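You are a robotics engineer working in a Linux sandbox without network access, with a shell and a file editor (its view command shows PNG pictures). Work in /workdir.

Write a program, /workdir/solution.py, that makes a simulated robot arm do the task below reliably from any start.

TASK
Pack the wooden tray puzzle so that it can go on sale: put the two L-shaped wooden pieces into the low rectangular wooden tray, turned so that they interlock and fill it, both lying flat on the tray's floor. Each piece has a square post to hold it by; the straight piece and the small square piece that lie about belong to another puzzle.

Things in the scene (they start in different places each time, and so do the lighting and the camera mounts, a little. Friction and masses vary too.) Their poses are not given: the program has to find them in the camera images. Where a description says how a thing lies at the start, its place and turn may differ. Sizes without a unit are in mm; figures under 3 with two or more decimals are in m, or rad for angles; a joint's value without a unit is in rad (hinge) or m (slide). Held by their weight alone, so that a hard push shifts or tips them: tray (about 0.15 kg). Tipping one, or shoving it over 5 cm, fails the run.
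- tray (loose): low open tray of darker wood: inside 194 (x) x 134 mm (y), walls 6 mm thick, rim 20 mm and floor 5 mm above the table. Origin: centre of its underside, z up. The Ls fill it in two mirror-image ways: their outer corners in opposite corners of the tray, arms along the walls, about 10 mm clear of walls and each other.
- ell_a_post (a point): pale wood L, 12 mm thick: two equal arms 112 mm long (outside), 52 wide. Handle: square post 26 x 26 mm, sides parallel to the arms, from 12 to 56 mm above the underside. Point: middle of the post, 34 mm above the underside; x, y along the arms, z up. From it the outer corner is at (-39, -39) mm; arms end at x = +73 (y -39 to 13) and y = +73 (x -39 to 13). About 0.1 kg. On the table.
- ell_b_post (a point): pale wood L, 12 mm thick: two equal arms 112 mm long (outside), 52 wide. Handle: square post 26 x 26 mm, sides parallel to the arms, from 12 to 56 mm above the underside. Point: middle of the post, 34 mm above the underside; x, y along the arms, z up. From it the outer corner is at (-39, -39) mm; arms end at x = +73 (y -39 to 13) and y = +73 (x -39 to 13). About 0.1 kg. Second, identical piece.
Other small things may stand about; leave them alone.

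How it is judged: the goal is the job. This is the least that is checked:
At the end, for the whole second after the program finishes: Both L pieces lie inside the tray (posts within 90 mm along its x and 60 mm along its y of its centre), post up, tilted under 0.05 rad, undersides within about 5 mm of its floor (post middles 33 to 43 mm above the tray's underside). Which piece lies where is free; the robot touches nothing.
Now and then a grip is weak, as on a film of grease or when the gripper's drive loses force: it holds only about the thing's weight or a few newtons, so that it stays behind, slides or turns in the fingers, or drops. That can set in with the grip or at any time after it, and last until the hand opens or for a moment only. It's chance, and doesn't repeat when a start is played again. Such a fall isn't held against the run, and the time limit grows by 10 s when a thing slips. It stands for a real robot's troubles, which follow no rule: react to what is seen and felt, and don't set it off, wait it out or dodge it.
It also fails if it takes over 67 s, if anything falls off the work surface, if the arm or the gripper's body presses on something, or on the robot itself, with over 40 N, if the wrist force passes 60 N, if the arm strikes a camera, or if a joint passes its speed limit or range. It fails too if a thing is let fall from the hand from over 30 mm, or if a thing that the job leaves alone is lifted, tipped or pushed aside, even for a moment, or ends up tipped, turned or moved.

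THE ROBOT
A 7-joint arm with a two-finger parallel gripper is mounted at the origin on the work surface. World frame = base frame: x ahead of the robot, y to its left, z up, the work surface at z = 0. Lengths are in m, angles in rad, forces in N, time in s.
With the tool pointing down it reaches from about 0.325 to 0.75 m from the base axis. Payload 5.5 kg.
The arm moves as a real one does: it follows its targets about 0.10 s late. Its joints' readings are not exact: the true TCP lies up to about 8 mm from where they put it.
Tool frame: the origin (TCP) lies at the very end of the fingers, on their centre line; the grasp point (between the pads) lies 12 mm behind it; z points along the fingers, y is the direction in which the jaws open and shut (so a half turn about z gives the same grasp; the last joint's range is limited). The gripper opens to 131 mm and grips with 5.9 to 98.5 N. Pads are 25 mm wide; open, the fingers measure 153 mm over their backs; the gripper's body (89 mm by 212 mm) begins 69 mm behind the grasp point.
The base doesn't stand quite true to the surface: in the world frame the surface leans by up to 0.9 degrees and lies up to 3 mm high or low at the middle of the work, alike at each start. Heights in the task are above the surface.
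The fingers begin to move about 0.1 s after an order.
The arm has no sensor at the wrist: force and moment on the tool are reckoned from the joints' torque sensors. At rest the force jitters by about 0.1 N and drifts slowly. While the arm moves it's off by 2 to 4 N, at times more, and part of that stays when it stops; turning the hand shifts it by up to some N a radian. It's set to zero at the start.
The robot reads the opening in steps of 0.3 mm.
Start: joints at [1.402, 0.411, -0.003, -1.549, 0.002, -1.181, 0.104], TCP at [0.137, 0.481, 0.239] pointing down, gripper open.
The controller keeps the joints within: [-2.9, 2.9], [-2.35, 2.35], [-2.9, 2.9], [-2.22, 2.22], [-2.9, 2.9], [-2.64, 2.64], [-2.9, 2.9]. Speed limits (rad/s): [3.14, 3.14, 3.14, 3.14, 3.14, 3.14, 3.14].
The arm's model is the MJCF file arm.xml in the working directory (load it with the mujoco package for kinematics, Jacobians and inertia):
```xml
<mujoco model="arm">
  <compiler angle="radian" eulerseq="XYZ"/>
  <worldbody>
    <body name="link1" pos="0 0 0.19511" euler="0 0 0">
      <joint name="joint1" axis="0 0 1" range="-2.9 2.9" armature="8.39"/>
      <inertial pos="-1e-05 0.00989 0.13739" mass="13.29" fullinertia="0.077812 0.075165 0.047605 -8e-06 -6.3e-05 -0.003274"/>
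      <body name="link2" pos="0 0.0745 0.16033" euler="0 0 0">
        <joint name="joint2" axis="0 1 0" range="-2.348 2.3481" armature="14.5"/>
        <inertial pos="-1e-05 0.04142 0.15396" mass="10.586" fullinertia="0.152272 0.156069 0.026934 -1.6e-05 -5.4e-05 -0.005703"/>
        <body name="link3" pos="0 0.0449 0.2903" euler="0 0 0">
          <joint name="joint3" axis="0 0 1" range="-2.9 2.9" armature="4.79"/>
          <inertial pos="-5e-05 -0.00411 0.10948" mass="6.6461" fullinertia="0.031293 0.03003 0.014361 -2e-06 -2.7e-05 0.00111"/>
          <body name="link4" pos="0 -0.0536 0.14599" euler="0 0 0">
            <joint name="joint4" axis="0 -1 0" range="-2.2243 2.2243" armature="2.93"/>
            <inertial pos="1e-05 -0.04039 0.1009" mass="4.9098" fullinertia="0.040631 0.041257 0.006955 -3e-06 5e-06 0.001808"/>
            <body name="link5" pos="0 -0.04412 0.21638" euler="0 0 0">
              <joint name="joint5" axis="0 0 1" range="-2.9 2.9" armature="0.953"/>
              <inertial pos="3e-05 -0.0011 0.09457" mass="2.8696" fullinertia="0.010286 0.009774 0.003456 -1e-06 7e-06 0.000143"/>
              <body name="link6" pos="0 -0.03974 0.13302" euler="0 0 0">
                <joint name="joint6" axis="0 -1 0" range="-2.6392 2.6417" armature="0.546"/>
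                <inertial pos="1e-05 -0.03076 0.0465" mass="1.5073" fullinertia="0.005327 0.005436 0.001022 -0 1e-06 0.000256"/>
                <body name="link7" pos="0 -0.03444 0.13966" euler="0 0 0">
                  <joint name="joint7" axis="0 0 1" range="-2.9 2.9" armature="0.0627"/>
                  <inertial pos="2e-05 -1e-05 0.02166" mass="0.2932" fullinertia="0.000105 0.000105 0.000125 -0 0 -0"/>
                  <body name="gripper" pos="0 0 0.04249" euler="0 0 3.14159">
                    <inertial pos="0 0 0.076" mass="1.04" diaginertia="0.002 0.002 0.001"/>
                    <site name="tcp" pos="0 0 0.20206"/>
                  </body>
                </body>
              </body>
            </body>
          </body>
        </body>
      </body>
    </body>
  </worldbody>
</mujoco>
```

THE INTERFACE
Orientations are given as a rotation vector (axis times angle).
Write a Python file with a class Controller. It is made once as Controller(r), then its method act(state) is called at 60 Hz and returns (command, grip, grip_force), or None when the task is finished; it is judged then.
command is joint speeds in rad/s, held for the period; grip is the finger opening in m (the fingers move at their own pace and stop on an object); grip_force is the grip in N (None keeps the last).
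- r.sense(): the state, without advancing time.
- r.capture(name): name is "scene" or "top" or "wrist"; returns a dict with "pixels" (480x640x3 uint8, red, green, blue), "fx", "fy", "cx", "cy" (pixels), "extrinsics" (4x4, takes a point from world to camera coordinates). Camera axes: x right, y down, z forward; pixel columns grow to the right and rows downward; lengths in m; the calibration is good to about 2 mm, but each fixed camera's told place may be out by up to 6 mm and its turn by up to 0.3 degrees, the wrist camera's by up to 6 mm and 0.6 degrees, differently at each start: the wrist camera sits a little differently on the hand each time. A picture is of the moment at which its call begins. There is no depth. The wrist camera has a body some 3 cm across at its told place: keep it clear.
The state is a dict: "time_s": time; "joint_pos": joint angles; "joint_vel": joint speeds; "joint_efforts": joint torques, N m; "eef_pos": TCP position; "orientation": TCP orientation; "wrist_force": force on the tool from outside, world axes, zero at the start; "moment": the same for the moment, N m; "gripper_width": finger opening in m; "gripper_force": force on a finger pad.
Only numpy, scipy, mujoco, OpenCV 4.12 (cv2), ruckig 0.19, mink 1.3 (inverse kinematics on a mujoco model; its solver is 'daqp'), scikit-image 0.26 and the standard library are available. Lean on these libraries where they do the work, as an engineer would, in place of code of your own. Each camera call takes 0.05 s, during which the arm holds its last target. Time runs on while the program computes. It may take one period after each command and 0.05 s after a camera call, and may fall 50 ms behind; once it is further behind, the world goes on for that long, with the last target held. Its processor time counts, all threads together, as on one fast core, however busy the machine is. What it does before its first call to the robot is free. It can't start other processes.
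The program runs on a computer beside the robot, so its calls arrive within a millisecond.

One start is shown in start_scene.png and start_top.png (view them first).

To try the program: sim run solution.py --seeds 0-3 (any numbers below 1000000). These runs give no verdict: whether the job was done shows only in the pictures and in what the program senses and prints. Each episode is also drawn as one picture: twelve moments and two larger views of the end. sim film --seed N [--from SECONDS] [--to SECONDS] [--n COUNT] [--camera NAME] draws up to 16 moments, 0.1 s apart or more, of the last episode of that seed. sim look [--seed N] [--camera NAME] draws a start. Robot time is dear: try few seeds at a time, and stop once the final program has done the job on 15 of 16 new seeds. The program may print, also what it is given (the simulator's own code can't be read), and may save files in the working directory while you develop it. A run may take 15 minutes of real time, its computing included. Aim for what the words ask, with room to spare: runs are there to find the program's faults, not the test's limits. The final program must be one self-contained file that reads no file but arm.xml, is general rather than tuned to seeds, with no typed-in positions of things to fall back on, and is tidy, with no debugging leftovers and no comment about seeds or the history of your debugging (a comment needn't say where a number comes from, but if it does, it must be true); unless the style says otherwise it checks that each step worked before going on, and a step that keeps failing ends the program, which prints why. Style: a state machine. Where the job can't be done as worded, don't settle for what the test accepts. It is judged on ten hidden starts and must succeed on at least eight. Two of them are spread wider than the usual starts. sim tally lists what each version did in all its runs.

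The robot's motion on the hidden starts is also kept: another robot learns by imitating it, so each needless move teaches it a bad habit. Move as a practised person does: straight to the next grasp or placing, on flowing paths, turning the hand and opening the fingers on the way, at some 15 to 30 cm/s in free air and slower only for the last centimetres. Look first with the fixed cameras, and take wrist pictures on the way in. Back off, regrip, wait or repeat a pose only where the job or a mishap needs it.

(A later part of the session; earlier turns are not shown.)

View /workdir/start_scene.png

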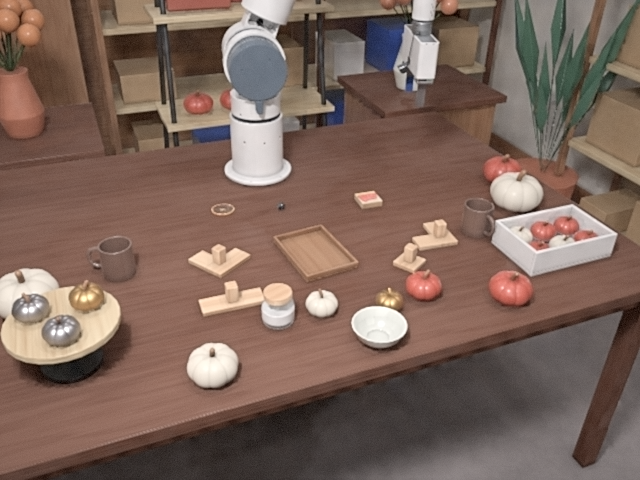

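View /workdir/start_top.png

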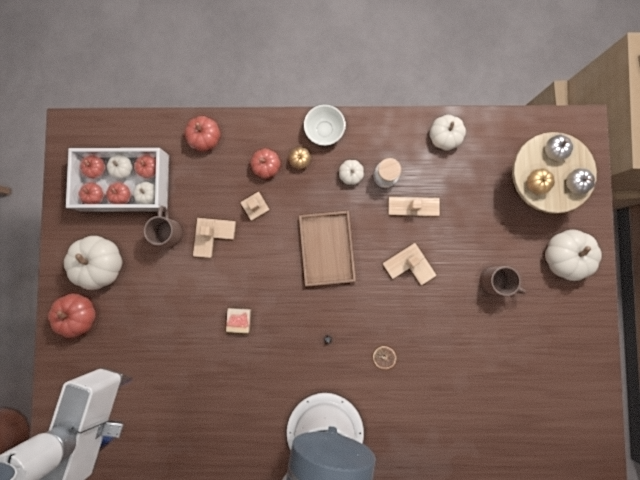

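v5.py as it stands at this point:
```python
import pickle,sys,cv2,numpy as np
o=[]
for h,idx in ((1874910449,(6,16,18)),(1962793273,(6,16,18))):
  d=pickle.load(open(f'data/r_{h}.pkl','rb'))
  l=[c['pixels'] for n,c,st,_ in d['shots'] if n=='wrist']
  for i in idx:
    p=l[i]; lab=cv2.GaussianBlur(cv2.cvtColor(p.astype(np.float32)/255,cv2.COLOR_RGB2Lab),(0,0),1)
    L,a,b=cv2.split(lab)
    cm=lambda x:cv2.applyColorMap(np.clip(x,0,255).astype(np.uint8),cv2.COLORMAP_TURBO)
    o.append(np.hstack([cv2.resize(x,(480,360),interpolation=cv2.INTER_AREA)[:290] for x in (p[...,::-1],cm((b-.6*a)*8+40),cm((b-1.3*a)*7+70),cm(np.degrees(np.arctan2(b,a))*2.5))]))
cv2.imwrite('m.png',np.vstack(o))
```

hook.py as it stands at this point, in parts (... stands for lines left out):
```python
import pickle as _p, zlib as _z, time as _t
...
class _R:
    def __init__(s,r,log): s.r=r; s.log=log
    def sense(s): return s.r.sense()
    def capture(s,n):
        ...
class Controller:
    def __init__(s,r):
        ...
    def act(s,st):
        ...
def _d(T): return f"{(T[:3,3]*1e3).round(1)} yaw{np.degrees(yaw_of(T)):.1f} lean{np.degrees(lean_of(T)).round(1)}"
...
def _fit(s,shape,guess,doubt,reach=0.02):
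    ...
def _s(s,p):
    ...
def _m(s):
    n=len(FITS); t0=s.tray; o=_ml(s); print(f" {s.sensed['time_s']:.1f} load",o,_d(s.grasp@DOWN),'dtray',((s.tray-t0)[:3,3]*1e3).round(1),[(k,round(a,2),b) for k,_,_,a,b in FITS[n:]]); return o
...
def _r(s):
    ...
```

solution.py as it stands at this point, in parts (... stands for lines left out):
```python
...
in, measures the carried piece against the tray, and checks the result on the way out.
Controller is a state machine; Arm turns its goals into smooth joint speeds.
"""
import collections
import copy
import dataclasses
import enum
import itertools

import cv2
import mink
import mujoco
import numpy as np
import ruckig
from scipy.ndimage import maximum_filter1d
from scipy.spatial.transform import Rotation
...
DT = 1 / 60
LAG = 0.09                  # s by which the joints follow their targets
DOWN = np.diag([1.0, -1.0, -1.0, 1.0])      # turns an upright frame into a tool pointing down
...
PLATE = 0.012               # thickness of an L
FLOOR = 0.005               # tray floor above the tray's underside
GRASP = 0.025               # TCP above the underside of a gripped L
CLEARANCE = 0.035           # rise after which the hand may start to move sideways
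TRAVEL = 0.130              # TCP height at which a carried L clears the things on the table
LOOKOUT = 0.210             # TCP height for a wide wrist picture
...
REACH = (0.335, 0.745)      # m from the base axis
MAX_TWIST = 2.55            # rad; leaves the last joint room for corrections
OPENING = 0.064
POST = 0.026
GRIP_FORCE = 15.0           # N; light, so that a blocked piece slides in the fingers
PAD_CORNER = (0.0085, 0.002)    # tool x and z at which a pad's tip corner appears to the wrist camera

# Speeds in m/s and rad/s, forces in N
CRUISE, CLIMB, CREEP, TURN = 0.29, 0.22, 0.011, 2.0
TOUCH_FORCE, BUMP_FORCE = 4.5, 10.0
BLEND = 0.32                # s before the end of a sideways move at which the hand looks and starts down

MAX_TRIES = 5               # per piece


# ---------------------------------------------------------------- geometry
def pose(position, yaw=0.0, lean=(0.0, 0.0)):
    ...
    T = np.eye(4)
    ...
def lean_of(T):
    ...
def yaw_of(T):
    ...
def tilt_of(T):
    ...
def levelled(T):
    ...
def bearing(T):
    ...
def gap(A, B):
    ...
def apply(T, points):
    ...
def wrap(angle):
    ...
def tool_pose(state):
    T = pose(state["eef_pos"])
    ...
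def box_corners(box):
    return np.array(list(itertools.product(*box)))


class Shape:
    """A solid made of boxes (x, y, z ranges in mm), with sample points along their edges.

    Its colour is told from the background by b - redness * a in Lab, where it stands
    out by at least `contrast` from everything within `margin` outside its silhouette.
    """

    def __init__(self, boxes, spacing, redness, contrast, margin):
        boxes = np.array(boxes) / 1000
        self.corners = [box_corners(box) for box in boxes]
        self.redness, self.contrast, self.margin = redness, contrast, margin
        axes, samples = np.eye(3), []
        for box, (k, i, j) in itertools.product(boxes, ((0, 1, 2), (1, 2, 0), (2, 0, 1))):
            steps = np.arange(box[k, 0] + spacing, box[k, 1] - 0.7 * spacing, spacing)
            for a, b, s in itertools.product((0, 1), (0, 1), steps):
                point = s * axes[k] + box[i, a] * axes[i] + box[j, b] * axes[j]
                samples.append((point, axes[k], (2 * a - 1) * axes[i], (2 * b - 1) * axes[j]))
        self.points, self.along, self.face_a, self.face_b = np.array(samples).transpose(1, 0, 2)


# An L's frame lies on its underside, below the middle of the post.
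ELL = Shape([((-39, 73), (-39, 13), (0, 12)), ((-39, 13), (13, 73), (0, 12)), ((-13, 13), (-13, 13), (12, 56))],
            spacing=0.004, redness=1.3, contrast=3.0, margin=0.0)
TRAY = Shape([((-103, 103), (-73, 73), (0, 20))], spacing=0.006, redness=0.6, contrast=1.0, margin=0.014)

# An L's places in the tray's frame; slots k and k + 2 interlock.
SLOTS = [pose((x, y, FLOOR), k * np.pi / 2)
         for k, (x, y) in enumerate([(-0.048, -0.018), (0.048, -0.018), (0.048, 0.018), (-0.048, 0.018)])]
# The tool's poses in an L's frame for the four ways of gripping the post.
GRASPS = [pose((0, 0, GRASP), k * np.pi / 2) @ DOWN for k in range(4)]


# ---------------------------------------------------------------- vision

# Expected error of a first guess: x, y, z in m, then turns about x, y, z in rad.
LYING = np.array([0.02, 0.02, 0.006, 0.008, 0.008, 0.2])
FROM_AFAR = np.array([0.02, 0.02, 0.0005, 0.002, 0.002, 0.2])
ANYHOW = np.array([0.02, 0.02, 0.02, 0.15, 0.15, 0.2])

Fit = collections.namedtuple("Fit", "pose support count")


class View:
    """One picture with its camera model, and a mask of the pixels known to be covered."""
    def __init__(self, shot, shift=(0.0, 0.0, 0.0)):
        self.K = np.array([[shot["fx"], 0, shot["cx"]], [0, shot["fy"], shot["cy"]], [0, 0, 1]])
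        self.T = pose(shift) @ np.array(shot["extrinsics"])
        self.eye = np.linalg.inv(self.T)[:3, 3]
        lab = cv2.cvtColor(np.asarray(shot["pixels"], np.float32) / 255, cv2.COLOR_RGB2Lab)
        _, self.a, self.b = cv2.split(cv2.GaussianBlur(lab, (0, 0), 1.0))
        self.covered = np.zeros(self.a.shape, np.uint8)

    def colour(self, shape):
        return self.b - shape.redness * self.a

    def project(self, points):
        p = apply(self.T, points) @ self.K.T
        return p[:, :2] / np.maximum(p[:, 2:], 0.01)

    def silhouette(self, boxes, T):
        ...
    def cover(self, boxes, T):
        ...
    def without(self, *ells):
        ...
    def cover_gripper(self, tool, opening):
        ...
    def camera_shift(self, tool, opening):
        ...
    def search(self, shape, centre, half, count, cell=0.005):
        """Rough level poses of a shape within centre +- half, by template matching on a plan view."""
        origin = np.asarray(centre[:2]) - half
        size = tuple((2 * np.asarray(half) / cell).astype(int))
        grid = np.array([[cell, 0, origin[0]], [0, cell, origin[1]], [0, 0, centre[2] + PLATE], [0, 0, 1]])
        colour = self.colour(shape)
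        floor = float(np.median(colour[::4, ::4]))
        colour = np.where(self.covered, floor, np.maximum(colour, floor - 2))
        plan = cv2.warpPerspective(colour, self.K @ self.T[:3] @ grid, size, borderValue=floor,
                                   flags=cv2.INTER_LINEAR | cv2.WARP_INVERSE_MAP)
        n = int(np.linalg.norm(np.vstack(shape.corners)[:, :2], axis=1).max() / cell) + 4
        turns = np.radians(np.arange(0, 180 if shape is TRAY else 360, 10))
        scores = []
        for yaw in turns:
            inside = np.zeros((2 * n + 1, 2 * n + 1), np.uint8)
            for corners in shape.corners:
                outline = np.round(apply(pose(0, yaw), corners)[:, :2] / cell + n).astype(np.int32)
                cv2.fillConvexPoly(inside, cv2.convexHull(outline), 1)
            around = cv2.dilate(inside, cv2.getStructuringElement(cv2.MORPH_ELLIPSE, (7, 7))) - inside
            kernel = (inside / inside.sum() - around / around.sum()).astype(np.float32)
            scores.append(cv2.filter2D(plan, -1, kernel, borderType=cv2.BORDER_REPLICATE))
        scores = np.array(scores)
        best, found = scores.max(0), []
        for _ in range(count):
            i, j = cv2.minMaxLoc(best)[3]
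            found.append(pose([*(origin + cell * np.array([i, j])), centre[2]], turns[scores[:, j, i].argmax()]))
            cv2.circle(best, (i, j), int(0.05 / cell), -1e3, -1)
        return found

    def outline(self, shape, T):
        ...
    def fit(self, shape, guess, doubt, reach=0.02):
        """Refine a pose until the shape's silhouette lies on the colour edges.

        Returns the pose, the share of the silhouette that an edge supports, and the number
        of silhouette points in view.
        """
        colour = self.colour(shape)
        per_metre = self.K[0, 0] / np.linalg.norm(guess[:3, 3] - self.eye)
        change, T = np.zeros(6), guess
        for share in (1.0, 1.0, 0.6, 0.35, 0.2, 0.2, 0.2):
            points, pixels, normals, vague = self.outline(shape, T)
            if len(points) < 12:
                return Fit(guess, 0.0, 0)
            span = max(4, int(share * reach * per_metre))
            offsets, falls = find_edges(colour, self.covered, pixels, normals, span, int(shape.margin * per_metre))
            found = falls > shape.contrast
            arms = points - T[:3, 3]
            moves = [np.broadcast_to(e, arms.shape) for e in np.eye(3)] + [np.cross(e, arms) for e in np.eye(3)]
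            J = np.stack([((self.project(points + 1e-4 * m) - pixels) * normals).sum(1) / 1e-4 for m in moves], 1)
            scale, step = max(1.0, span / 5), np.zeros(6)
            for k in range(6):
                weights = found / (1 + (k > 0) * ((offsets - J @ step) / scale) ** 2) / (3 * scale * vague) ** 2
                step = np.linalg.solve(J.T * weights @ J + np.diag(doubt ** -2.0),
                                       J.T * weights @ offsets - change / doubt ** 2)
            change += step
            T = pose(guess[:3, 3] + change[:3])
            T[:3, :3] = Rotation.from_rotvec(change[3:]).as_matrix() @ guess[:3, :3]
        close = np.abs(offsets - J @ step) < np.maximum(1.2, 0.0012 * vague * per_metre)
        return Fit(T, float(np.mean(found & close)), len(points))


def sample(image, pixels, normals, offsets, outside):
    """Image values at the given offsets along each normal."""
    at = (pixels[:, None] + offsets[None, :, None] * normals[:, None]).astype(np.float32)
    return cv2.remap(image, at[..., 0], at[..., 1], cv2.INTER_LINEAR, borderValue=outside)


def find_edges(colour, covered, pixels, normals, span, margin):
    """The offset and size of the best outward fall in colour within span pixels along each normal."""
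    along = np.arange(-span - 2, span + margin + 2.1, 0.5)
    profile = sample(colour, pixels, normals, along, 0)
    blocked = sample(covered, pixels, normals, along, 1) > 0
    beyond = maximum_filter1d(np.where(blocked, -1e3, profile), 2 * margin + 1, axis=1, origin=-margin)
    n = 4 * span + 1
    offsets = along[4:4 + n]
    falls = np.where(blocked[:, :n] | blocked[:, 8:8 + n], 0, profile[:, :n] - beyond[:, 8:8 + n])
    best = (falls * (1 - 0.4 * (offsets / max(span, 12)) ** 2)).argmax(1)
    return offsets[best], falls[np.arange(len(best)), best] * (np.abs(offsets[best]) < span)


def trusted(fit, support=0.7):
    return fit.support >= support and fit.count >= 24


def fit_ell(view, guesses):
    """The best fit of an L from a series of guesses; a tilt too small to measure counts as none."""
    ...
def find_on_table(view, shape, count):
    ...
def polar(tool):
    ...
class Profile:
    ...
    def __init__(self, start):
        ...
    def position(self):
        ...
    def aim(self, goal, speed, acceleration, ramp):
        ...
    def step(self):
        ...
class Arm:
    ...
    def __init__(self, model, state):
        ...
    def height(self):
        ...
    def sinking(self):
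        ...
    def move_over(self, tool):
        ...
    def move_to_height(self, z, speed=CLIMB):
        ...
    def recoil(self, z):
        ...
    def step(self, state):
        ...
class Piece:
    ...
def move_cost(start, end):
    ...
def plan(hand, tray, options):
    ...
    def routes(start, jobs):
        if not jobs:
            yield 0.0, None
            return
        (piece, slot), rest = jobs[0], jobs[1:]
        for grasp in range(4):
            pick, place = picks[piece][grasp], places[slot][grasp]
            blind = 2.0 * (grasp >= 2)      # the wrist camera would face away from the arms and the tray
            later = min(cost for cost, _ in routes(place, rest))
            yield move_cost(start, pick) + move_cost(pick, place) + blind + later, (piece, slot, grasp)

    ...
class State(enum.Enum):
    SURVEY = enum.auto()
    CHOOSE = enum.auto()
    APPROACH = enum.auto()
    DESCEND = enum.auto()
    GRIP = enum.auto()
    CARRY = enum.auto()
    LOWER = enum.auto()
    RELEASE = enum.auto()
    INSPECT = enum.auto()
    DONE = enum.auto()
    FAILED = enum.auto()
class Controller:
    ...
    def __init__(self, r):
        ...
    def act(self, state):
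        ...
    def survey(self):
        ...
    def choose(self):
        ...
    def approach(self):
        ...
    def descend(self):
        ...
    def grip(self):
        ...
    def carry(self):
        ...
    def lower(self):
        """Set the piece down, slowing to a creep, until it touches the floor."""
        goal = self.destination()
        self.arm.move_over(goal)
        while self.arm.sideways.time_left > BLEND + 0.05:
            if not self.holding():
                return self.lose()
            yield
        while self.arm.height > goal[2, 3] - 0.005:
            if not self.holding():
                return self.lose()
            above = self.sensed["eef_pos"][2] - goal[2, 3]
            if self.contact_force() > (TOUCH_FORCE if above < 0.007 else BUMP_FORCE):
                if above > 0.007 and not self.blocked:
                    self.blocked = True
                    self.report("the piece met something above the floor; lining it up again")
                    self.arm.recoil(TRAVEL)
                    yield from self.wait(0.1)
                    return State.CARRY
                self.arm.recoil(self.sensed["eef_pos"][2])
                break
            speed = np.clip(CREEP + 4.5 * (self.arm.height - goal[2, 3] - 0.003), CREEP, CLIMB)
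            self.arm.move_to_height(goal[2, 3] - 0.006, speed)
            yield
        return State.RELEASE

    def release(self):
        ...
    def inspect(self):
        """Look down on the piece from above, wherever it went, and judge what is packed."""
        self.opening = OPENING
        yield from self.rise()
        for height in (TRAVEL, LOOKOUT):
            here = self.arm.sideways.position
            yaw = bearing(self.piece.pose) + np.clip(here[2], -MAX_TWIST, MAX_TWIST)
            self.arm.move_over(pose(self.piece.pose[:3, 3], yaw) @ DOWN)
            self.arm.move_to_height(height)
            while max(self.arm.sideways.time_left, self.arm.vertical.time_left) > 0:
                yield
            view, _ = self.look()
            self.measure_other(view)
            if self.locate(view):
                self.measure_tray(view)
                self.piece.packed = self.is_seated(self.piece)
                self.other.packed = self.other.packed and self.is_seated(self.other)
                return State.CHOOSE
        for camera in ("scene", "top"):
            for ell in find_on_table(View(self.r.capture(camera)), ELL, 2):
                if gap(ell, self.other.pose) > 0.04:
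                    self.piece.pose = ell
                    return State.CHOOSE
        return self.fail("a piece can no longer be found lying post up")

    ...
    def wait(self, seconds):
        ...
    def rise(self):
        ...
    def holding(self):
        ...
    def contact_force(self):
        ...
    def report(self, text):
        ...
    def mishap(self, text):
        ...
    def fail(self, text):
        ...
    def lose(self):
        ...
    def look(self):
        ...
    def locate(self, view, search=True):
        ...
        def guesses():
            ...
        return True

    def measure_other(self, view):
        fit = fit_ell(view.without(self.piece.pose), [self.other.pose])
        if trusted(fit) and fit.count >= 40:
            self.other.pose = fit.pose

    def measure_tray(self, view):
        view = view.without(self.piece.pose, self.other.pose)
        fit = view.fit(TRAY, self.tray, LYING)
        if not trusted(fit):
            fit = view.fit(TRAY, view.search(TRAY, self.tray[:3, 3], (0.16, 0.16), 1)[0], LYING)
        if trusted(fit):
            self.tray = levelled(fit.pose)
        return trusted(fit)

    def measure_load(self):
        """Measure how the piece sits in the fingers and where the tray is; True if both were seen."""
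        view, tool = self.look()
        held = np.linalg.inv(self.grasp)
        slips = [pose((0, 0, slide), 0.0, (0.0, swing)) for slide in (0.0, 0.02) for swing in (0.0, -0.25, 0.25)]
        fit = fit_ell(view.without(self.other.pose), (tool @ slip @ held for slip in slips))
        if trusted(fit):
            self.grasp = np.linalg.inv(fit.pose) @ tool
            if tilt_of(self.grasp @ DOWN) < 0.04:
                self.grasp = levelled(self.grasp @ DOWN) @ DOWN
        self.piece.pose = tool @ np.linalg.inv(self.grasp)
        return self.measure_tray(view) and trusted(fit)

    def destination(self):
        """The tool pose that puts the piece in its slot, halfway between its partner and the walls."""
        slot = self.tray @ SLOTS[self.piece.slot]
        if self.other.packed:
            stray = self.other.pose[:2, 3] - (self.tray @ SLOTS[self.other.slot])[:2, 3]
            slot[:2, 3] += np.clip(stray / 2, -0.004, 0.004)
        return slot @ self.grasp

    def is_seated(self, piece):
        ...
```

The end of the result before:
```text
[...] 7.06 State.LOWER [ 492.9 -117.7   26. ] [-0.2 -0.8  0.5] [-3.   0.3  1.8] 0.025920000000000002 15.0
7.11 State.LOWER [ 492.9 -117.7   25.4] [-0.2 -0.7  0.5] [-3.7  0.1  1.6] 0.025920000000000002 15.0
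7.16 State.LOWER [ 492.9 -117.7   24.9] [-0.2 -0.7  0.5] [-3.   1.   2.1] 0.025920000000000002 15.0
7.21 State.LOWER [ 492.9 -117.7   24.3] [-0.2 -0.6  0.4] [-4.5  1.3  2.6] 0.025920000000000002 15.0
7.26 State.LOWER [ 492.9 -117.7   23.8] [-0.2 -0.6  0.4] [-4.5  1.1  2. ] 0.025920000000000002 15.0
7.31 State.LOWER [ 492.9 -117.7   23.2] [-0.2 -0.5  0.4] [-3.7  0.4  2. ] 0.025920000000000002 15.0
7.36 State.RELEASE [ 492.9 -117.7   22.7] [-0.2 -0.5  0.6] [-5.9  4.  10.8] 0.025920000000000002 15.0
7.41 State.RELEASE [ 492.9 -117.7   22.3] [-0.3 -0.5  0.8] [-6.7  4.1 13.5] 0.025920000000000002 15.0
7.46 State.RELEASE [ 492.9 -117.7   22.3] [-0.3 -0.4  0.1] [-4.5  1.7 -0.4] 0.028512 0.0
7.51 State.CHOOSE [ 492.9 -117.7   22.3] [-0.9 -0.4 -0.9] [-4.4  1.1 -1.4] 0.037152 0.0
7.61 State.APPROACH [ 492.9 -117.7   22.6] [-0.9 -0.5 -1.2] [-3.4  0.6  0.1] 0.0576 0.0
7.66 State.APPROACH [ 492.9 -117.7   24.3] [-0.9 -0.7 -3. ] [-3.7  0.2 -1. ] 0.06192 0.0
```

```bash
cd /workdir; python - <<'E'
s=open('solution.py').read()
s=s.replace("redness=1.3, contrast=3.0","redness=2.3, contrast=3.0")
s=s.replace("TOUCH_FORCE, BUMP_FORCE = 4.5, 10.0","TOUCH_FORCE, BUMP_FORCE = 3.0, 10.0")
s=s.replace("(TOUCH_FORCE if above < 0.007 else","(TOUCH_FORCE if above < 0.004 else")
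s=s.replace("ANYHOW = np","GRIPPED = np.array([0.003, 0.003, 0.0006, 0.008, 0.008, 0.04])\nANYHOW = np")
a=s.index("        held = np.linalg.inv(self.grasp)\n"); b=s.index("    def destination")
s=s[:a]+'''        near, held = view.without(self.other.pose), np.linalg.inv(self.grasp)
        fit = near.fit(ELL, tool @ held, GRIPPED, reach=0.005)
        seen = fit.support >= 0.6
        if fit.support < 0.85:
            slips = [pose((0, 0, slide), 0.0, (0.0, swing)) for slide in (0.0, 0.02) for swing in (0.0, -0.25, 0.25)]
            slipped = fit_ell(near, (tool @ slip @ held for slip in slips))
            if trusted(slipped) and slipped.support > fit.support + 0.12:
                self.report("the piece has shifted in the fingers")
                fit, seen = slipped, True
        if seen:
            self.grasp = np.linalg.inv(fit.pose) @ tool
        self.piece.pose = tool @ np.linalg.inv(self.grasp)
        return self.measure_tray(view) and seen

'''+s[b:]
s=s.replace("support=0.7):","support=0.65):")
open('solution.py','w').write(s)
E
cat > t5.py <<'E'
from solution import *
import pickle,glob,time
for f in sorted(glob.glob('data/s0_*')):
    D=pickle.load(open(f,'rb')); v=View(D['top'])
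    print([round(v.fit(ELL,g,FROM_AFAR).support,2) for g in v.search(ELL,(0.52, 0.0, 0.0), (0.36, 0.6),7)],[round(v.fit(TRAY,g,FROM_AFAR).support,2) for g in v.search(TRAY,(0.52, 0.0, 0.0), (0.36, 0.6),6)],len(find_on_table(View(D['scene']),ELL,2)))
E
python t5.py; cat solution.py hook.py > dev.py; sim run dev.py --seeds 4-9
```

```text
[1.0, 0.99, 0.17, 0.22, 0.23, 0.5, 0.17] [0.99, 0.14, 0.14, 0.11, 0.34, 0.47] 2
[0.06, 0.38, 1.0, 0.25, 0.21, 0.28, 0.26] [0.93, 0.16, 0.13, 0.44, 0.13, 0.46] 0
[0.91, 0.99, 0.32, 0.23, 0.19, 0.21, 0.18] [0.14, 1.0, 0.13, 0.15, 0.07, 0.11] 0
[0.95, 0.9, 0.11, 0.16, 0.17, 0.17, 0.26] [0.96, 0.16, 0.17, 0.06, 0.35, 0.35] 2
[0.99, 0.94, 0.12, 0.36, 0.39, 0.27, 0.41] [0.97, 0.08, 0.17, 0.08, 0.16, 0.13] 1
[0.87, 1.0, 0.51, 0.12, 0.24, 0.21, 0.25] [1.0, 0.16, 0.48, 0.25, 0.45, 0.1] 1
[1.0, 0.99, 0.16, 0.19, 0.33, 0.2, 0.17] [1.0, 0.16, 0.04, 0.16, 0.3, 0.21] 0
[0.99, 0.97, 0.21, 0.1, 0.2, 0.23, 0.27] [1.0, 0.14, 0.27, 0.27, 0.52, 0.46] 0
[1.0, 0.93, 0.19, 0.21, 0.15, 0.17, 0.21] [0.99, 0.18, 0.22, 0.46, 0.46, 0.0] 2
[0.87, 0.96, 0.13, 0.21, 0.23, 0.29, 0.26] [1.0, 0.46, 0.22, 0.46, 0.14, 0.04] 0
[1.0, 0.2, 0.17, 1.0, 0.23, 0.05, 0.08] [1.0, 0.12, 0.22, 0.47, 0.19, 0.21] 0
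[0.99, 0.98, 0.22, 0.17, 0.2, 0.25, 0.12] [0.99, 0.18, 0.54, 0.48, 0.07, 0.43] 0
seed 4: ran (13.97 s, 0.13 s of it while the program computed)
  peaks (forces smoothed over 0.04 s; joint_speed as a share of its limit): {'wrist_N': 10.18, 'joint_speed': 0.63}
  printed:
    4.0 s, CARRY: the piece has shifted in the fingers
     4.0 load True [-0.1 -1.1 24.3] yaw89.8 lean[-0.  -0.1] dtray [1.1 3.6 0.1] [('L', 0.77, 66), ('L', 0.98, 65), ('L', 0.8, 65), ('T', 1.0, 38)]
     5.5 touch dz 0.7 F 9.6
     5.7 seated True [-0.8 -0.   0.7] yaw-0.3 lean[-0.7 -0. ]
    10.3 s, CARRY: the piece has shifted in the fingers
     10.3 load True [ 0.7  0.7 24.3] yaw-0.5 lean[-2.9  0.7] dtray [ 5.4 -1.6  0.7] [('L', 0.76, 62), ('L', 0.98, 61), ('L', 0.76, 62), ('T', 1.0, 41)]
     11.6 touch dz 2.5 F 3.2
     12.6 seated True [ 0.4  3.  -0.2] yaw-0.3 lean[-0. -0.]
     12.6 seated True [-0.5 -4.8 -1.1] yaw-0.0 lean[0. 0.]
    Both pieces lie in the tray.
    log 2433493338
seed 5: ran (15.9 s, 0.15 s of it while the program computed)
  peaks (forces smoothed over 0.04 s; joint_speed as a share of its limit): {'wrist_N': 7.71, 'joint_speed': 0.4}
  printed:
     6.1 load True [ 0.1 -1.5 25.3] yaw90.2 lean[0.1 0. ] dtray [-3.1  0.8  0.8] [('L', 1.0, 65), ('T', 1.0, 54)]
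     7.5 touch dz 0.6 F 3.4
     7.7 seated True [-0.9  0.9  0.5] yaw-0.2 lean[-0.2 -0.3]
     12.2 load True [ 0.  -0.2 24.8] yaw0.3 lean[-0.  0.] dtray [ 2.   0.5 -0.3] [('L', 1.0, 58), ('T', 1.0, 43)]
     13.6 touch dz 1.5 F 3.6
     14.5 seated True [ 2.1 -1.4  1.6] yaw0.5 lean[-0. -0.]
     14.5 seated True [-0.8  2.1  0.2] yaw-0.1 lean[0. 0.]
    Both pieces lie in the tray.
    log 482450639
seed 6: ran (15.54 s, 0.14 s of it while the program computed)
  peaks (forces smoothed over 0.04 s; joint_speed as a share of its limit): {'wrist_N': 6.93, 'joint_speed': 0.64}
  printed:
    5.9 s, CARRY: the piece has shifted in the fingers
     5.9 load True [-1.2  0.8 27.7] yaw-0.2 lean[-1.  1.] dtray [ 0.5 -1.7 -3.6] [('L', 0.8, 69), ('L', 0.99, 69), ('L', 0.77, 69), ('T', 1.0, 45)]
     7.3 touch dz 0.5 F 3.4
     7.4 seated True [-0.1  0.4 -0.1] yaw0.2 lean[ 0.7 -0.5]
     11.8 load True [-0.1  0.8 25.1] yaw90.0 lean[0.1 0.1] dtray [ 3.3  3.5 -0.8] [('L', 1.0, 66), ('T', 1.0, 41)]
     13.2 touch dz 1.4 F 3.4
     14.1 seated True [-0.8 -1.1  1.5] yaw0.6 lean[-0.  0.]
     14.1 seated True [0.2 1.  0.3] yaw-0.2 lean[ 0.1 -0. ]
    Both pieces lie in the tray.
    log 1564020774
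seed 7: ran (13.72 s, 0.14 s of it while the program computed)
  peaks (forces smoothed over 0.04 s; joint_speed as a share of its limit): {'wrist_N': 16.89, 'joint_speed': 0.63}
  printed:
     4.5 load True [-1.2 -0.1 25.2] yaw0.1 lean[ 0.  -0.1] dtray [ 0.9  4.7 -0.9] [('L', 1.0, 67), ('T', 1.0, 54)]
     6.1 touch dz 1.1 F 3.1
     6.3 seated True [ 1.3 -2.7  0.3] yaw-0.0 lean[0. 0.]
     10.1 load True [ 0.9 -1.7 25.3] yaw90.6 lean[0.1 0. ] dtray [-0.4  3.9 -1.8] [('L', 0.97, 65), ('T', 1.0, 35)]
     11.4 touch dz 5.5 F 10.8
     12.3 seated True [-2.4  1.3  2.9] yaw0.9 lean[-0.  0.]
     12.3 seated True [ 4.1 -2.5  0.8] yaw-0.1 lean[ 0.1 -0. ]
    Both pieces lie in the tray.
    log 2414309849
seed 8: ran (17.29 s, 0.14 s of it while the program computed)
  peaks (forces smoothed over 0.04 s; joint_speed as a share of its limit): {'wrist_N': 23.02, 'joint_speed': 0.63}
  printed:
     4.4 load True [-0.4  0.6 25.3] yaw-0.1 lean[ 0.  -0.1] dtray [ 1.3  2.  -0.5] [('L', 0.91, 68), ('T', 1.0, 54)]
     5.9 touch dz -0.4 F 22.1
     6.1 seated True [ 0.8 -0.7 -0. ] yaw-0.3 lean[-0. -0.]
    9.6 s, CARRY: the piece slipped out of the fingers
     10.3 seated False [ -90.4 -277.    -3.4] yaw148.3 lean[0. 0.]
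     10.3 seated True [ 0.8 -0.7 -0. ] yaw-0.3 lean[-0. -0.]
    13.0 s, CARRY: the piece has shifted in the fingers
     13.0 load True [-0.2  2.6 28.8] yaw90.7 lean[-0.   0.1] dtray [2.8 4.9 0.2] [('L', 0.85, 59), ('L', 1.0, 59), ('L', 0.84, 61), ('T', 1.0, 46)]
     14.9 touch dz -4.4 F 0.5
     15.9 seated True [3.  4.5 0.9] yaw-0.5 lean[-0. -0.]
     15.9 seated True [-4.2 -0.8  0.5] yaw-0.4 lean[ 0.1 -0. ]
    Both pieces lie in the tray.
    log 1435637043
seed 9: ran (16.57 s, 0.14 s of it while the program computed)
  peaks (forces smoothed over 0.04 s; joint_speed as a share of its limit): {'wrist_N': 10.77, 'joint_speed': 0.35}
  printed:
     6.2 load True [ 0.3 -0.5 25. ] yaw89.6 lean[0.  0.1] dtray [-1.4  0.6  2.5] [('L', 0.94, 66), ('T', 1.0, 54)]
     7.9 touch dz -2.4 F 9.2
     8.1 seated True [-0.9  0.8 -0.6] yaw0.3 lean[0. 0.]
     13.0 load True [ 0.3 -0.2 25.2] yaw-0.3 lean[ 0. -0.] dtray [ 0.6  1.3 -0.6] [('L', 1.0, 56), ('T', 1.0, 59)]
     14.2 touch dz 2.3 F 3.7
     15.2 seated True [ 3.1 -2.5  0.2] yaw0.5 lean[-0.  0.]
     15.2 seated True [-1.1  3.1 -1.2] yaw0.1 lean[0. 0.]
    Both pieces lie in the tray.
    log 1596828400
seed 4 drawn, picture: /workdir/pics/film_25_4.png
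seed 5 drawn, picture: /workdir/pics/film_25_5.png
seed 6 drawn, picture: /workdir/pics/film_25_6.png
seed 7 drawn, picture: /workdir/pics/film_25_7.png
seed 8 drawn, picture: /workdir/pics/film_25_8.png
seed 9 drawn, picture: /workdir/pics/film_25_9.png
6 run
```

```bash
cd /workdir; cat > v7.py <<'E'
from solution import *
import pickle,sys
# redraw logged fits: the last L and tray fit of each wrist picture
o=[]
for h in sys.argv[1:]:
    D=pickle.load(open(f'data/r_{h}.pkl','rb')); sh=D['shots']
    shift=View(sh[0][1]).camera_shift(tool_pose(sh[0][2]),.131)
    T=[f for f in D['fits'] if f[0]=='T'][6:]; idx=[i for i,f in enumerate(D['fits']) if f[0]=='T'][6:]
    S=[x for x in sh if x[0]=='wrist' and any(k in x[3] for k in('CARRY','RELEASE','INSPECT'))]
    for (n,c,st,state),i in zip(S,idx):
        v=View(c,shift); im=c['pixels'][...,::-1].copy()
        for shape,f,col in ((TRAY,D['fits'][i],(0,255,0)),(ELL,D['fits'][i-1],(255,0,0))):
          for p in v.outline(shape,f[2])[1]: cv2.circle(im,tuple(np.round(p).astype(int)),1,col,-1)
        cv2.putText(im,f"{h[:4]} {state[6:]} {st['time_s']:.1f}",(5,20),0,.6,(255,255,255))
        o.append(im[:390])
while len(o)%3:o.append(o[0]*0)
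cv2.imwrite('m.png',np.vstack([np.hstack(o[i:i+3]) for i in range(0,len(o),3)]))
E
python v7.py 2433493338 2414309849 1435637043
```

View /workdir/m.png

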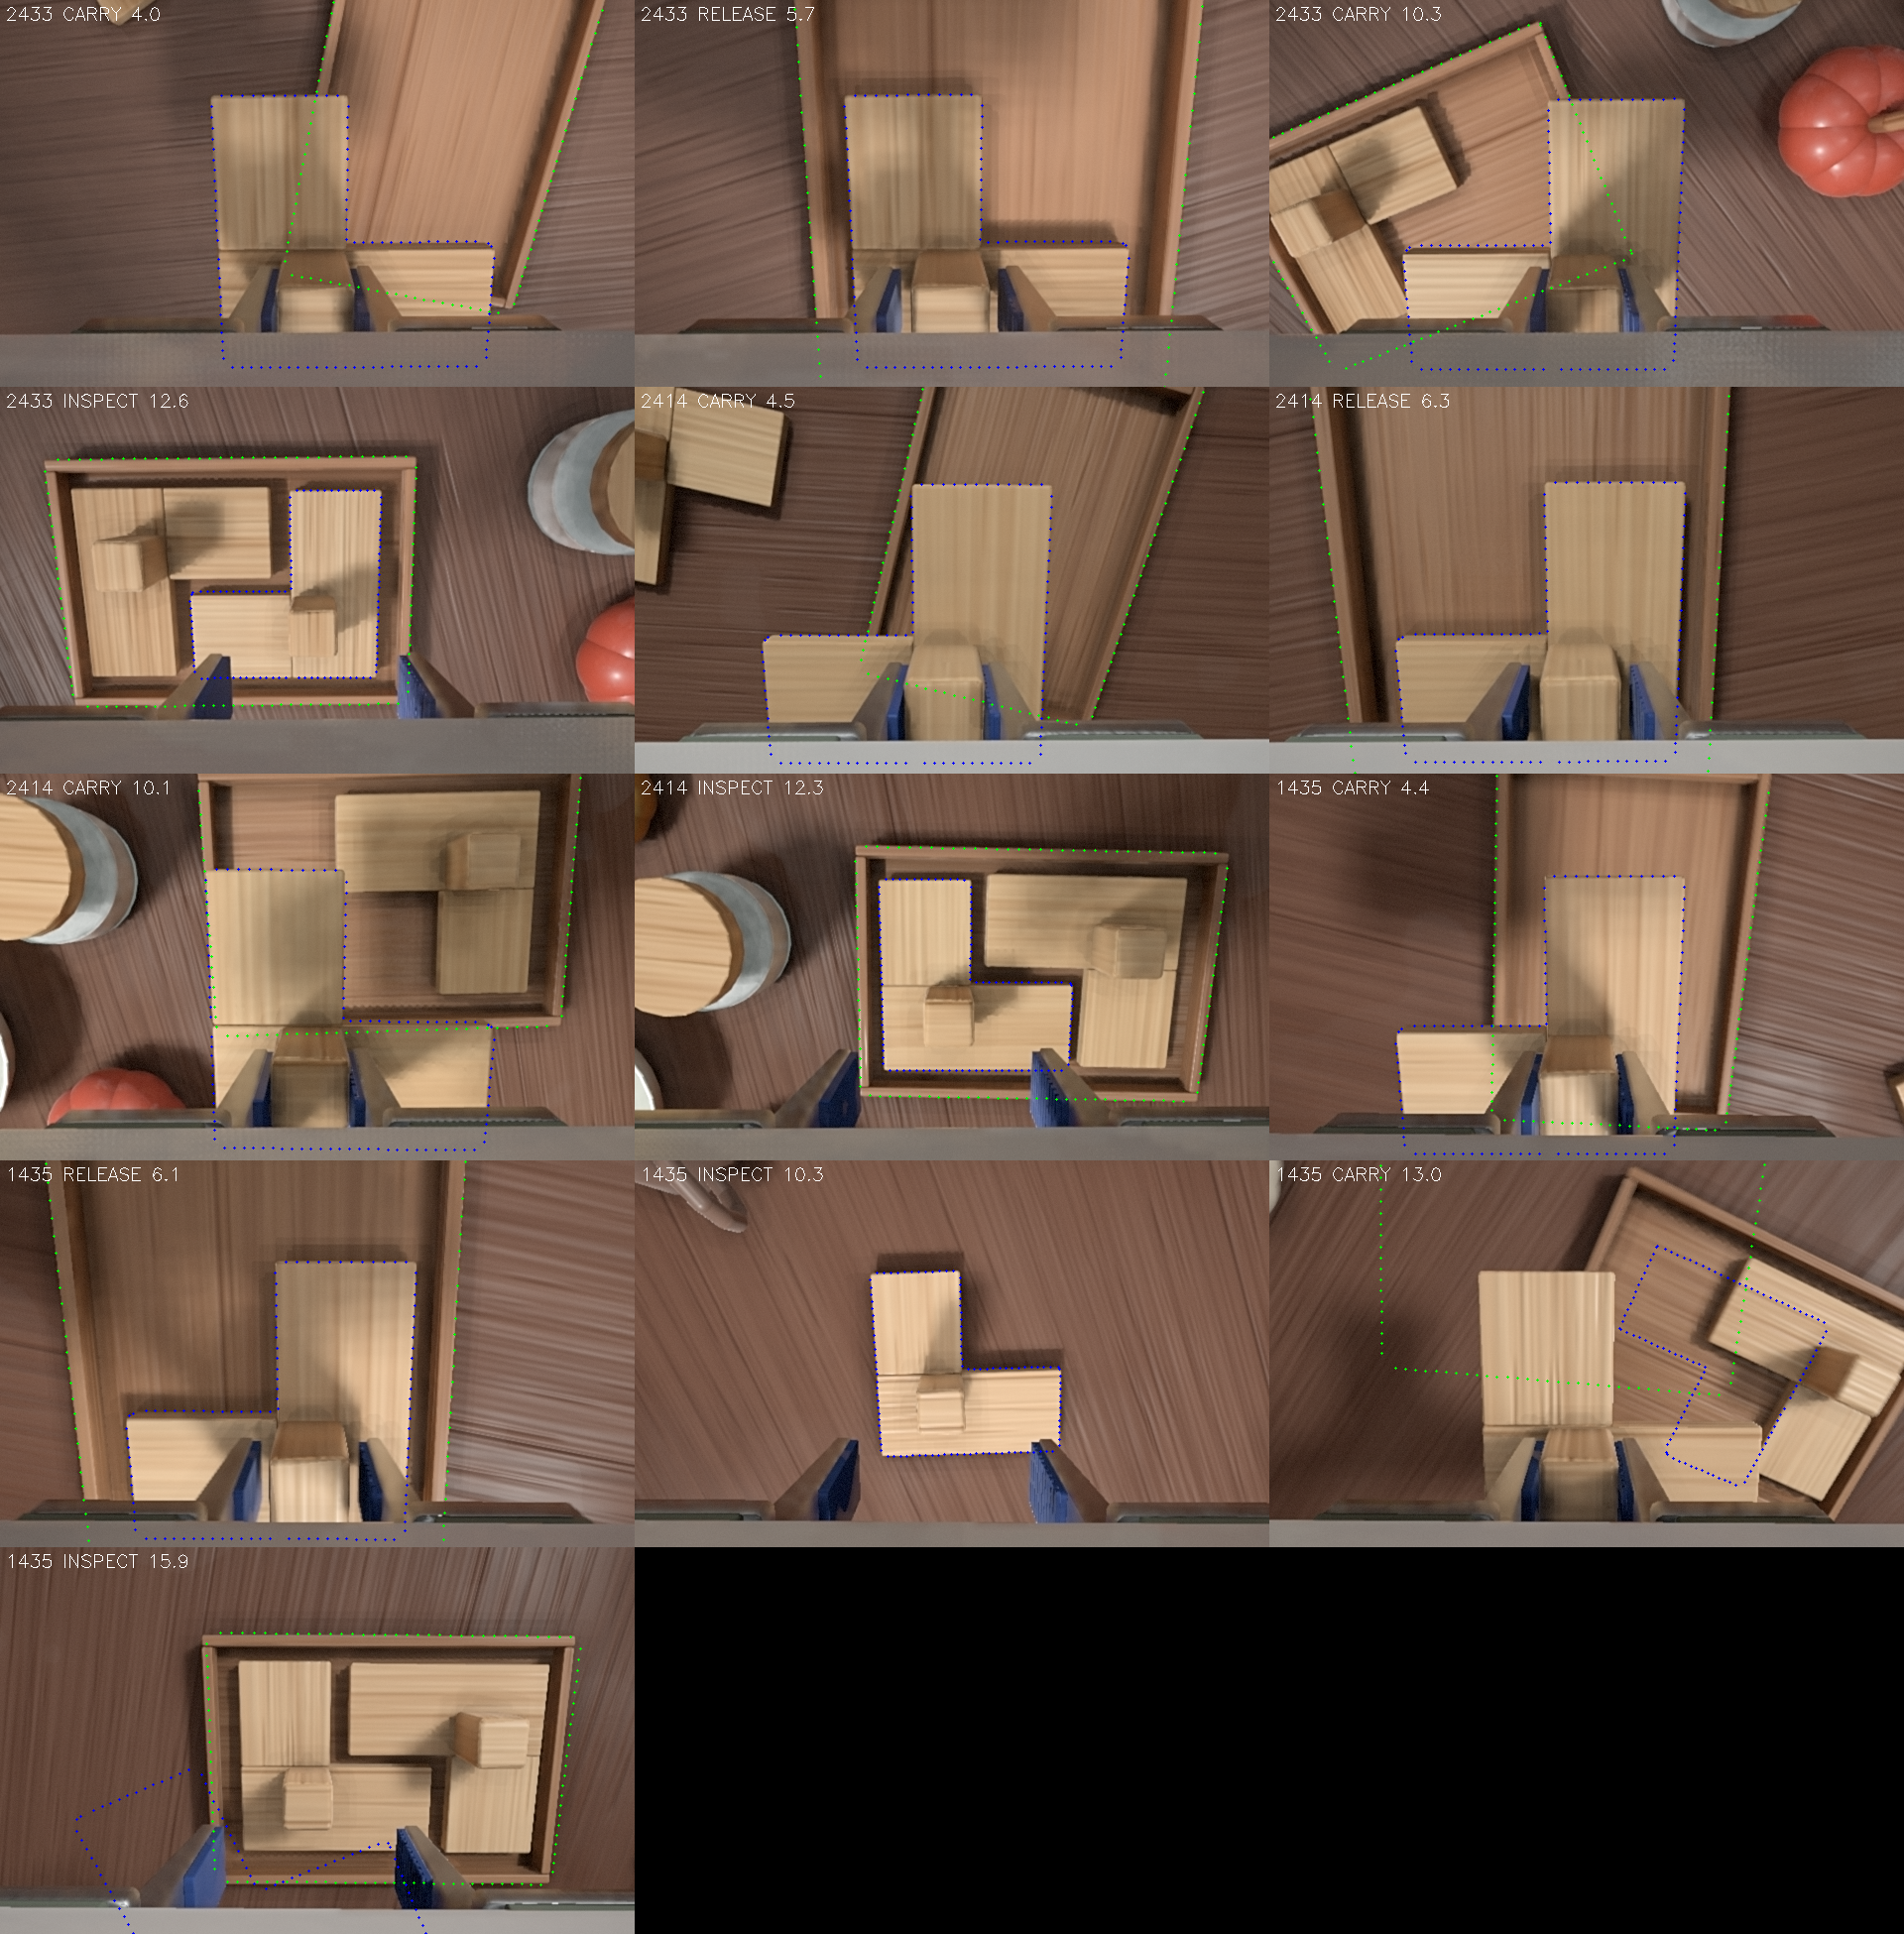

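```bash
cd /workdir; python - <<'E'
s=open('solution.py').read()
def rep(a,b):
    global s
    assert a in s,a
    s=s.replace(a,b)
rep('''    Its colour is told from the background by b - redness * a in Lab, where it stands
    out by at least `contrast` from everything within `margin` outside its silhouette.
''','''    Each of `hues` is a direction, in degrees, in Lab's a-b plane. Along one of them the solid
    stands out by at least `contrast` from everything within `margin` outside its silhouette.
''')
rep("spacing, redness, contrast, margin):","spacing, hues, contrast, margin):")
rep("self.redness, self.contrast, self.margin = redness, contrast, margin","self.hues, self.contrast, self.margin = np.radians(hues), contrast, margin")
rep("redness=2.3, contrast=3.0","hues=(125, 157), contrast=1.5")
rep("redness=0.6, contrast=1.0","hues=(121,), contrast=0.9")
rep("# An L's frame lies on its underside, below the middle of the post.","# An L's frame lies on its underside, below the middle of the post. Its first hue tells it\n# from the table, its second from the tray.")
rep('''    def colour(self, shape):
        return self.b - shape.redness * self.a
''','''    def colours(self, shape):
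        return [math.cos(hue) * self.a + math.sin(hue) * self.b for hue in shape.hues]
''')
rep("import itertools\n","import itertools\nimport math\n")
rep('''        colour = self.colour(shape)
        floor = float(np.median(colour[::4, ::4]))
        colour = np.where(self.covered, floor, np.maximum(colour, floor - 2))''','''        colour = sum(self.colours(shape)) / len(shape.hues)
        floor = float(np.median(colour[::4, ::4]))
        colour = np.where(self.covered, floor, np.clip(colour, floor - 1, floor + 12))''')
rep("        colour = self.colour(shape)\n","        colours = self.colours(shape)\n")
rep("find_edges(colour, self.covered","find_edges(colours, self.covered")
a=s.index("def find_edges"); b=s.index("def trusted")
s=s[:a]+'''def find_edges(colours, covered, pixels, normals, span, margin):
    """The offset and size of the best outward fall in colour within span pixels along each normal."""
    along = np.arange(-span - 2, span + margin + 2.1, 0.5)
    profiles = np.array([sample(colour, pixels, normals, along, 0) for colour in colours])
    blocked = sample(covered, pixels, normals, along, 1) > 0
    beyond = maximum_filter1d(np.where(blocked, -1e3, profiles), 2 * margin + 1, origin=-margin)
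    n = 4 * span + 1
    offsets, inner, outer = along[4:4 + n], slice(0, n), slice(8, 8 + n)     # 2 pixels to either side
    falls = (profiles[..., inner] - beyond[..., outer]).max(0) * ~(blocked[:, inner] | blocked[:, outer])
    best = (falls * (1 - 0.4 * (offsets / max(span, 12)) ** 2)).argmax(1)
    return offsets[best], falls[np.arange(len(best)), best] * (np.abs(offsets[best]) < span)


'''+s[b:]
rep("float(np.mean(found & close))","np.average(found & close, weights=vague ** -2)")
rep("GRIPPED = np","SEEN_BEFORE = np.array([0.01, 0.01, 0.002, 0.008, 0.008, 0.1])\nGRIPPED = np")
a=s.index("    def measure_tray"); b=s.index("    def measure_load")
s=s[:a]+'''    def measure_tray(self, view):
        """Measure the tray, and move a piece packed in it along; True if it was seen."""
        view = view.without(self.piece.pose, self.other.pose)
        fit = view.fit(TRAY, self.tray, SEEN_BEFORE)
        if not trusted(fit) and fit.count > 0:
            found = view.search(TRAY, self.tray[:3, 3], (0.16, 0.16), 1)[0]
            turn = wrap(2 * (yaw_of(found) - yaw_of(self.tray))) / 2
            fit = view.fit(TRAY, pose(found[:3, 3], yaw_of(self.tray) + turn), SEEN_BEFORE)
        if not trusted(fit) or gap(fit.pose, self.tray) > 0.06:
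            return False
        if self.other.packed:
            self.other.pose = levelled(fit.pose) @ np.linalg.inv(self.tray) @ self.other.pose
        self.tray = levelled(fit.pose)
        return True

'''+s[b:]
rep('''            self.measure_other(view)
            if self.locate(view):
                self.measure_tray(view)
''','''            if self.locate(view):
                self.measure_tray(view)
                self.measure_other(view)
''')
rep("blind = 2.0 * (grasp >= 2)      # the wrist camera would face away from the arms and the tray\n            later","later")
rep("+ blind + later","+ VIEW_COST[grasp] + later")
rep("for k in range(4)]\n","for k in range(4)]\n# What a grasp costs, in s, for the wrist camera's view of the tray: 0 misses its ends, 2 and 3 face away.\nVIEW_COST = (0.3, 0.0, 2.5, 2.5)\n")
rep("if above > 0.007 and","if above > 0.0085 and")
open('solution.py','w').write(s)
h=open('hook.py').read()
h+='''
_mo=_C.measure_other
def _o(s,v):
    n=len(FITS); _mo(s,v); print('   other',[(round(float(a),2),b) for k,_,_,a,b in FITS[n:]])
_C.measure_other=_o
'''
h=h.replace("round(a,2)","round(float(a),2)")
open('hook.py','w').write(h)
E
sed -i 's/round(v.fit(\([A-Z]*\),g,FROM_AFAR).support,2)/round(float(v.fit(\1,g,FROM_AFAR).support),2)/g' t5.py
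python t5.py; cat solution.py hook.py > dev.py; sim run dev.py --seeds 10-15 | grep -v drawn
```

```text
[1.0, 0.98, 0.27, 0.24, 0.5, 0.27, 0.16] [0.99, 0.21, 0.14, 0.18, 0.33, 0.56] 2
[0.62, 0.12, 1.0, 0.97, 0.35, 0.25, 0.29] [0.93, 0.26, 0.34, 0.36, 0.63, 0.12] 2
[0.99, 1.0, 0.18, 0.4, 0.16, 0.24, 0.53] [0.23, 1.0, 0.17, 0.12, 0.02, 0.12] 1
[0.97, 0.93, 0.34, 0.27, 0.58, 0.28, 0.53] [0.99, 0.25, 0.05, 0.08, 0.26, 0.35] 2
[0.87, 1.0, 0.18, 0.59, 0.21, 0.37, 0.51] [0.99, 0.27, 0.15, 0.19, 0.06, 0.2] 2
[0.98, 1.0, 0.22, 0.18, 0.24, 0.26, 0.15] [1.0, 0.24, 0.48, 0.19, 0.45, 0.11] 2
[1.0, 1.0, 0.28, 0.17, 0.45, 0.25, 0.23] [1.0, 0.24, 0.07, 0.36, 0.17, 0.35] 2
[1.0, 0.98, 0.15, 0.46, 0.22, 0.15, 0.15] [1.0, 0.21, 0.36, 0.36, 0.52, 0.46] 1
[0.98, 0.99, 0.29, 0.23, 0.36, 0.24, 0.53] [1.0, 0.26, 0.26, 0.37, 0.46, 0.0] 2
[0.99, 0.97, 0.15, 0.21, 0.34, 0.3, 0.13] [1.0, 0.46, 0.27, 0.46, 0.24, 0.01] 1
[0.98, 0.98, 0.18, 0.13, 0.2, 0.2, 0.16] [1.0, 0.18, 0.49, 0.27, 0.15, 0.35] 2
[0.97, 0.97, 0.26, 0.24, 0.27, 0.27, 0.27] [1.0, 0.27, 0.58, 0.65, 0.43, 0.12] 2
seed 10: ran (14.79 s, 0.17 s of it while the program computed)
  peaks (forces smoothed over 0.04 s; joint_speed as a share of its limit): {'wrist_N': 13.34, 'joint_speed': 0.56}
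  printed:
     5.5 load True [ 0.3  2.1 25.2] yaw90.1 lean[ 0. -0.] dtray [ 6.8  1.8 -2.1] [('L', 0.99, 66), ('T', 1.0, 62)]
     6.9 touch dz 1.3 F 6.6
     7.1 seated True [-1.2  0.3  0.1] yaw0.0 lean[-0. -0.]
     11.2 load True [ 0.4  3.2 25.3] yaw90.2 lean[ 0. -0.] dtray [-2.5 -4.5 -0. ] [('L', 1.0, 64), ('T', 1.0, 46)]
     12.5 touch dz 2.5 F 5.2
       other [(1.0, 111), (1.0, 111)]
     13.4 seated True [ 0.8 -1.5  0.8] yaw0.2 lean[ 0. -0.]
     13.4 seated True [-1.5  0.4 -0.5] yaw0.1 lean[-0. -0.]
    Both pieces lie in the tray.
    log 1983690514
seed 11: ran (17.16 s, 0.16 s of it while the program computed)
  peaks (forces smoothed over 0.04 s; joint_speed as a share of its limit): {'wrist_N': 24.34, 'joint_speed': 0.44}
  printed:
     5.3 load True [-0.6  0.4 25.3] yaw-0.5 lean[ 0.  -0.1] dtray [ 2.5  3.7 -0.2] [('L', 0.93, 69), ('T', 0.77, 46)]
     7.0 touch dz -3.6 F 4.3
     7.2 seated True [ 2.7 -3.2 -6.4] yaw-2.1 lean[-0.  0.]
    11.7 s, CARRY: the piece has shifted in the fingers
     11.7 load True [ 7.   3.8 10.7] yaw99.1 lean[0.1 0.1] dtray [-1.   3.8 -0.5] [('L', 0.65, 37), ('L', 0.88, 33), ('L', 0.77, 33), ('T', 0.79, 48)]
    12.8 s, LOWER: the piece met something above the floor; lining it up again
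    13.5 s, CARRY: the piece has shifted in the fingers
     13.5 load True [-3.1 -4.7 24.9] yaw90.4 lean[0.3 0.3] dtray [-0.3 -2.1 -1.6] [('L', 0.18, 53), ('L', 0.92, 50), ('L', 0.92, 51), ('T', 0.75, 44)]
     14.8 touch dz 3.6 F 3.6
       other [(0.96, 79), (1.0, 80)]
     15.8 seated True [-3.3 -0.3 -0.9] yaw0.5 lean[ 0. -0.]
     15.8 seated True [ 1.5 -3.   0.1] yaw-1.0 lean[ 0. -0.]
    Both pieces lie in the tray.
    log 4028576909
seed 12: ran (28.48 s, 0.33 s of it while the program computed)
  peaks (forces smoothed over 0.04 s; joint_speed as a share of its limit): {'wrist_N': 19.34, 'joint_speed': 0.64}
  printed:
    3.7 s, CARRY: the piece slipped out of the fingers
       other [(0.0, 0)]
     4.2 seated False [-206.5 -135.4   -4.2] yaw1.9 lean[0. 0.]
     6.7 load True [ 0.5  0.6 25.2] yaw90.7 lean[ 0. -0.] dtray [ 3.1  2.4 -0.6] [('L', 1.0, 65), ('T', 1.0, 37)]
     8.1 touch dz 2.2 F 8.2
     8.3 seated True [-0.4  1.2  0.7] yaw-0.3 lean[0. 0.]
    12.7 s, CARRY: the piece has shifted in the fingers
     12.7 load True [-2.8 -1.2 26.6] yaw0.3 lean[ 2.7 -6.5] dtray [ 2.6 -1.3  0.6] [('L', 0.83, 65), ('L', 0.66, 65), ('L', 1.0, 65), ('T', 1.0, 58)]
     14.0 touch dz 7.8 F 10.3
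       other [(1.0, 107), (0.98, 107)]
     15.1 seated False [-29.1  29.8   0. ] yaw-179.3 lean[ 0. -0.]
     15.1 seated True [-0.4  0.8  0.1] yaw0.0 lean[0. 0.]
    20.0 s, GRIP: the fingers did not close on the post
       other [(0.87, 95), (0.88, 101)]
     20.9 seated False [ 14.  -10.8  44.9] yaw-0.1 lean[-0.  0.]
     20.9 seated False [ -1.3 -17.2   0.7] yaw-0.4 lean[0.  0.1]
    22.5 s, GRIP: the fingers did not close on the post
       other [(0.94, 56), (0.94, 56)]
     23.1 seated False [16.4 25.5 44.2] yaw-0.6 lean[-0. -0.]
    24.5 s, GRIP: the fingers did not close on the post
       other [(0.94, 57), (0.94, 57)]
     25.1 seated False [16.6 26.5 44. ] yaw-0.6 lean[-0. -0.]
    26.5 s, GRIP: the fingers did not close on the post
       other [(0.94, 57), (0.94, 57)]
     27.0 seated False [16.7 26.6 44. ] yaw-0.7 lean[-0. -0.]
    27.0 s, CHOOSE: giving up: a piece is still not in place after 5 tries
    log 3686792858
seed 13: ran (16.64 s, 0.16 s of it while the program computed)
  peaks (forces smoothed over 0.04 s; joint_speed as a share of its limit): {'wrist_N': 7.02, 'joint_speed': 0.46}
  printed:
     6.9 load True [ 0.4 -0.7 25.3] yaw89.9 lean[ 0. -0.] dtray [-5.7 -1.7  1. ] [('L', 1.0, 67), ('T', 0.86, 59)]
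     8.4 touch dz 1.4 F 3.4
     8.6 seated True [-2.   0.5  0.6] yaw0.1 lean[0. 0.]
     13.0 load True [ 0.6 -0.1 25.2] yaw-0.1 lean[ 0. -0.] dtray [ 2.  -0.   0.1] [('L', 1.0, 67), ('T', 1.0, 40)]
     14.3 touch dz 2.9 F 5.1
       other [(1.0, 110), (1.0, 110)]
     15.2 seated True [ 3.9 -2.3  0.3] yaw-0.2 lean[0. 0.]
     15.2 seated True [-2.5  2.2  0.1] yaw-0.0 lean[0.  0.1]
    Both pieces lie in the tray.
    log 859146807
seed 14: ran (15.29 s, 0.16 s of it while the program computed)
  peaks (forces smoothed over 0.04 s; joint_speed as a share of its limit): {'wrist_N': 11.46, 'joint_speed': 0.64}
  printed:
     5.5 load True [ 1.  -0.6 24.9] yaw0.1 lean[-0.  0.] dtray [2.5 4.5 0.2] [('L', 1.0, 67), ('T', 0.98, 64)]
     7.2 touch dz 0.1 F 4.7
     7.3 seated True [-0.8 -0.4 -0. ] yaw0.0 lean[-0. -0.]
     11.7 load True [ 0.8 -1.2 25.2] yaw90.6 lean[ 0. -0.] dtray [ 3.2  1.9 -0.1] [('L', 0.98, 47), ('T', 1.0, 50)]
     13.0 touch dz 2.8 F 3.1
       other [(1.0, 105), (0.98, 105)]
     13.9 seated True [-3.1  0.7  2.1] yaw0.6 lean[-0.  0.]
     13.9 seated True [-1.2 -0.  -1.2] yaw0.0 lean[ 0. -0.]
    Both pieces lie in the tray.
    log 3576720232
seed 15: ran (15.49 s, 0.16 s of it while the program computed)
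  peaks (forces smoothed over 0.04 s; joint_speed as a share of its limit): {'wrist_N': 6.18, 'joint_speed': 0.59}
  printed:
    5.4 s, CARRY: the piece has shifted in the fingers
     5.4 load True [ 1.3 -0.5 31.9] yaw0.3 lean[-4.7 -5.3] dtray [ 0.6  2.  -1.1] [('L', 0.64, 65), ('L', 1.0, 66), ('T', 1.0, 53)]
     7.4 touch dz -4.3 F 3.1
     7.6 seated True [ 0.7 -0.2 -2.1] yaw0.4 lean[0.1 0. ]
    11.9 s, CARRY: the piece has shifted in the fingers
     11.9 load True [-3.8  1.4 34.7] yaw87.9 lean[0.9 2.5] dtray [ 8.1  2.7 -0.6] [('L', 0.59, 37), ('L', 0.94, 36), ('L', 1.0, 36), ('T', 0.97, 46)]
     13.2 touch dz 2.5 F 3.2
       other [(1.0, 111), (0.97, 111)]
     14.1 seated True [-7.7 -8.6  0.7] yaw-1.5 lean[-0.  0.]
     14.1 seated True [-2.9 -0.2 -2.1] yaw0.6 lean[0.1 0. ]
    Both pieces lie in the tray.
    log 2460012098
6 run
```

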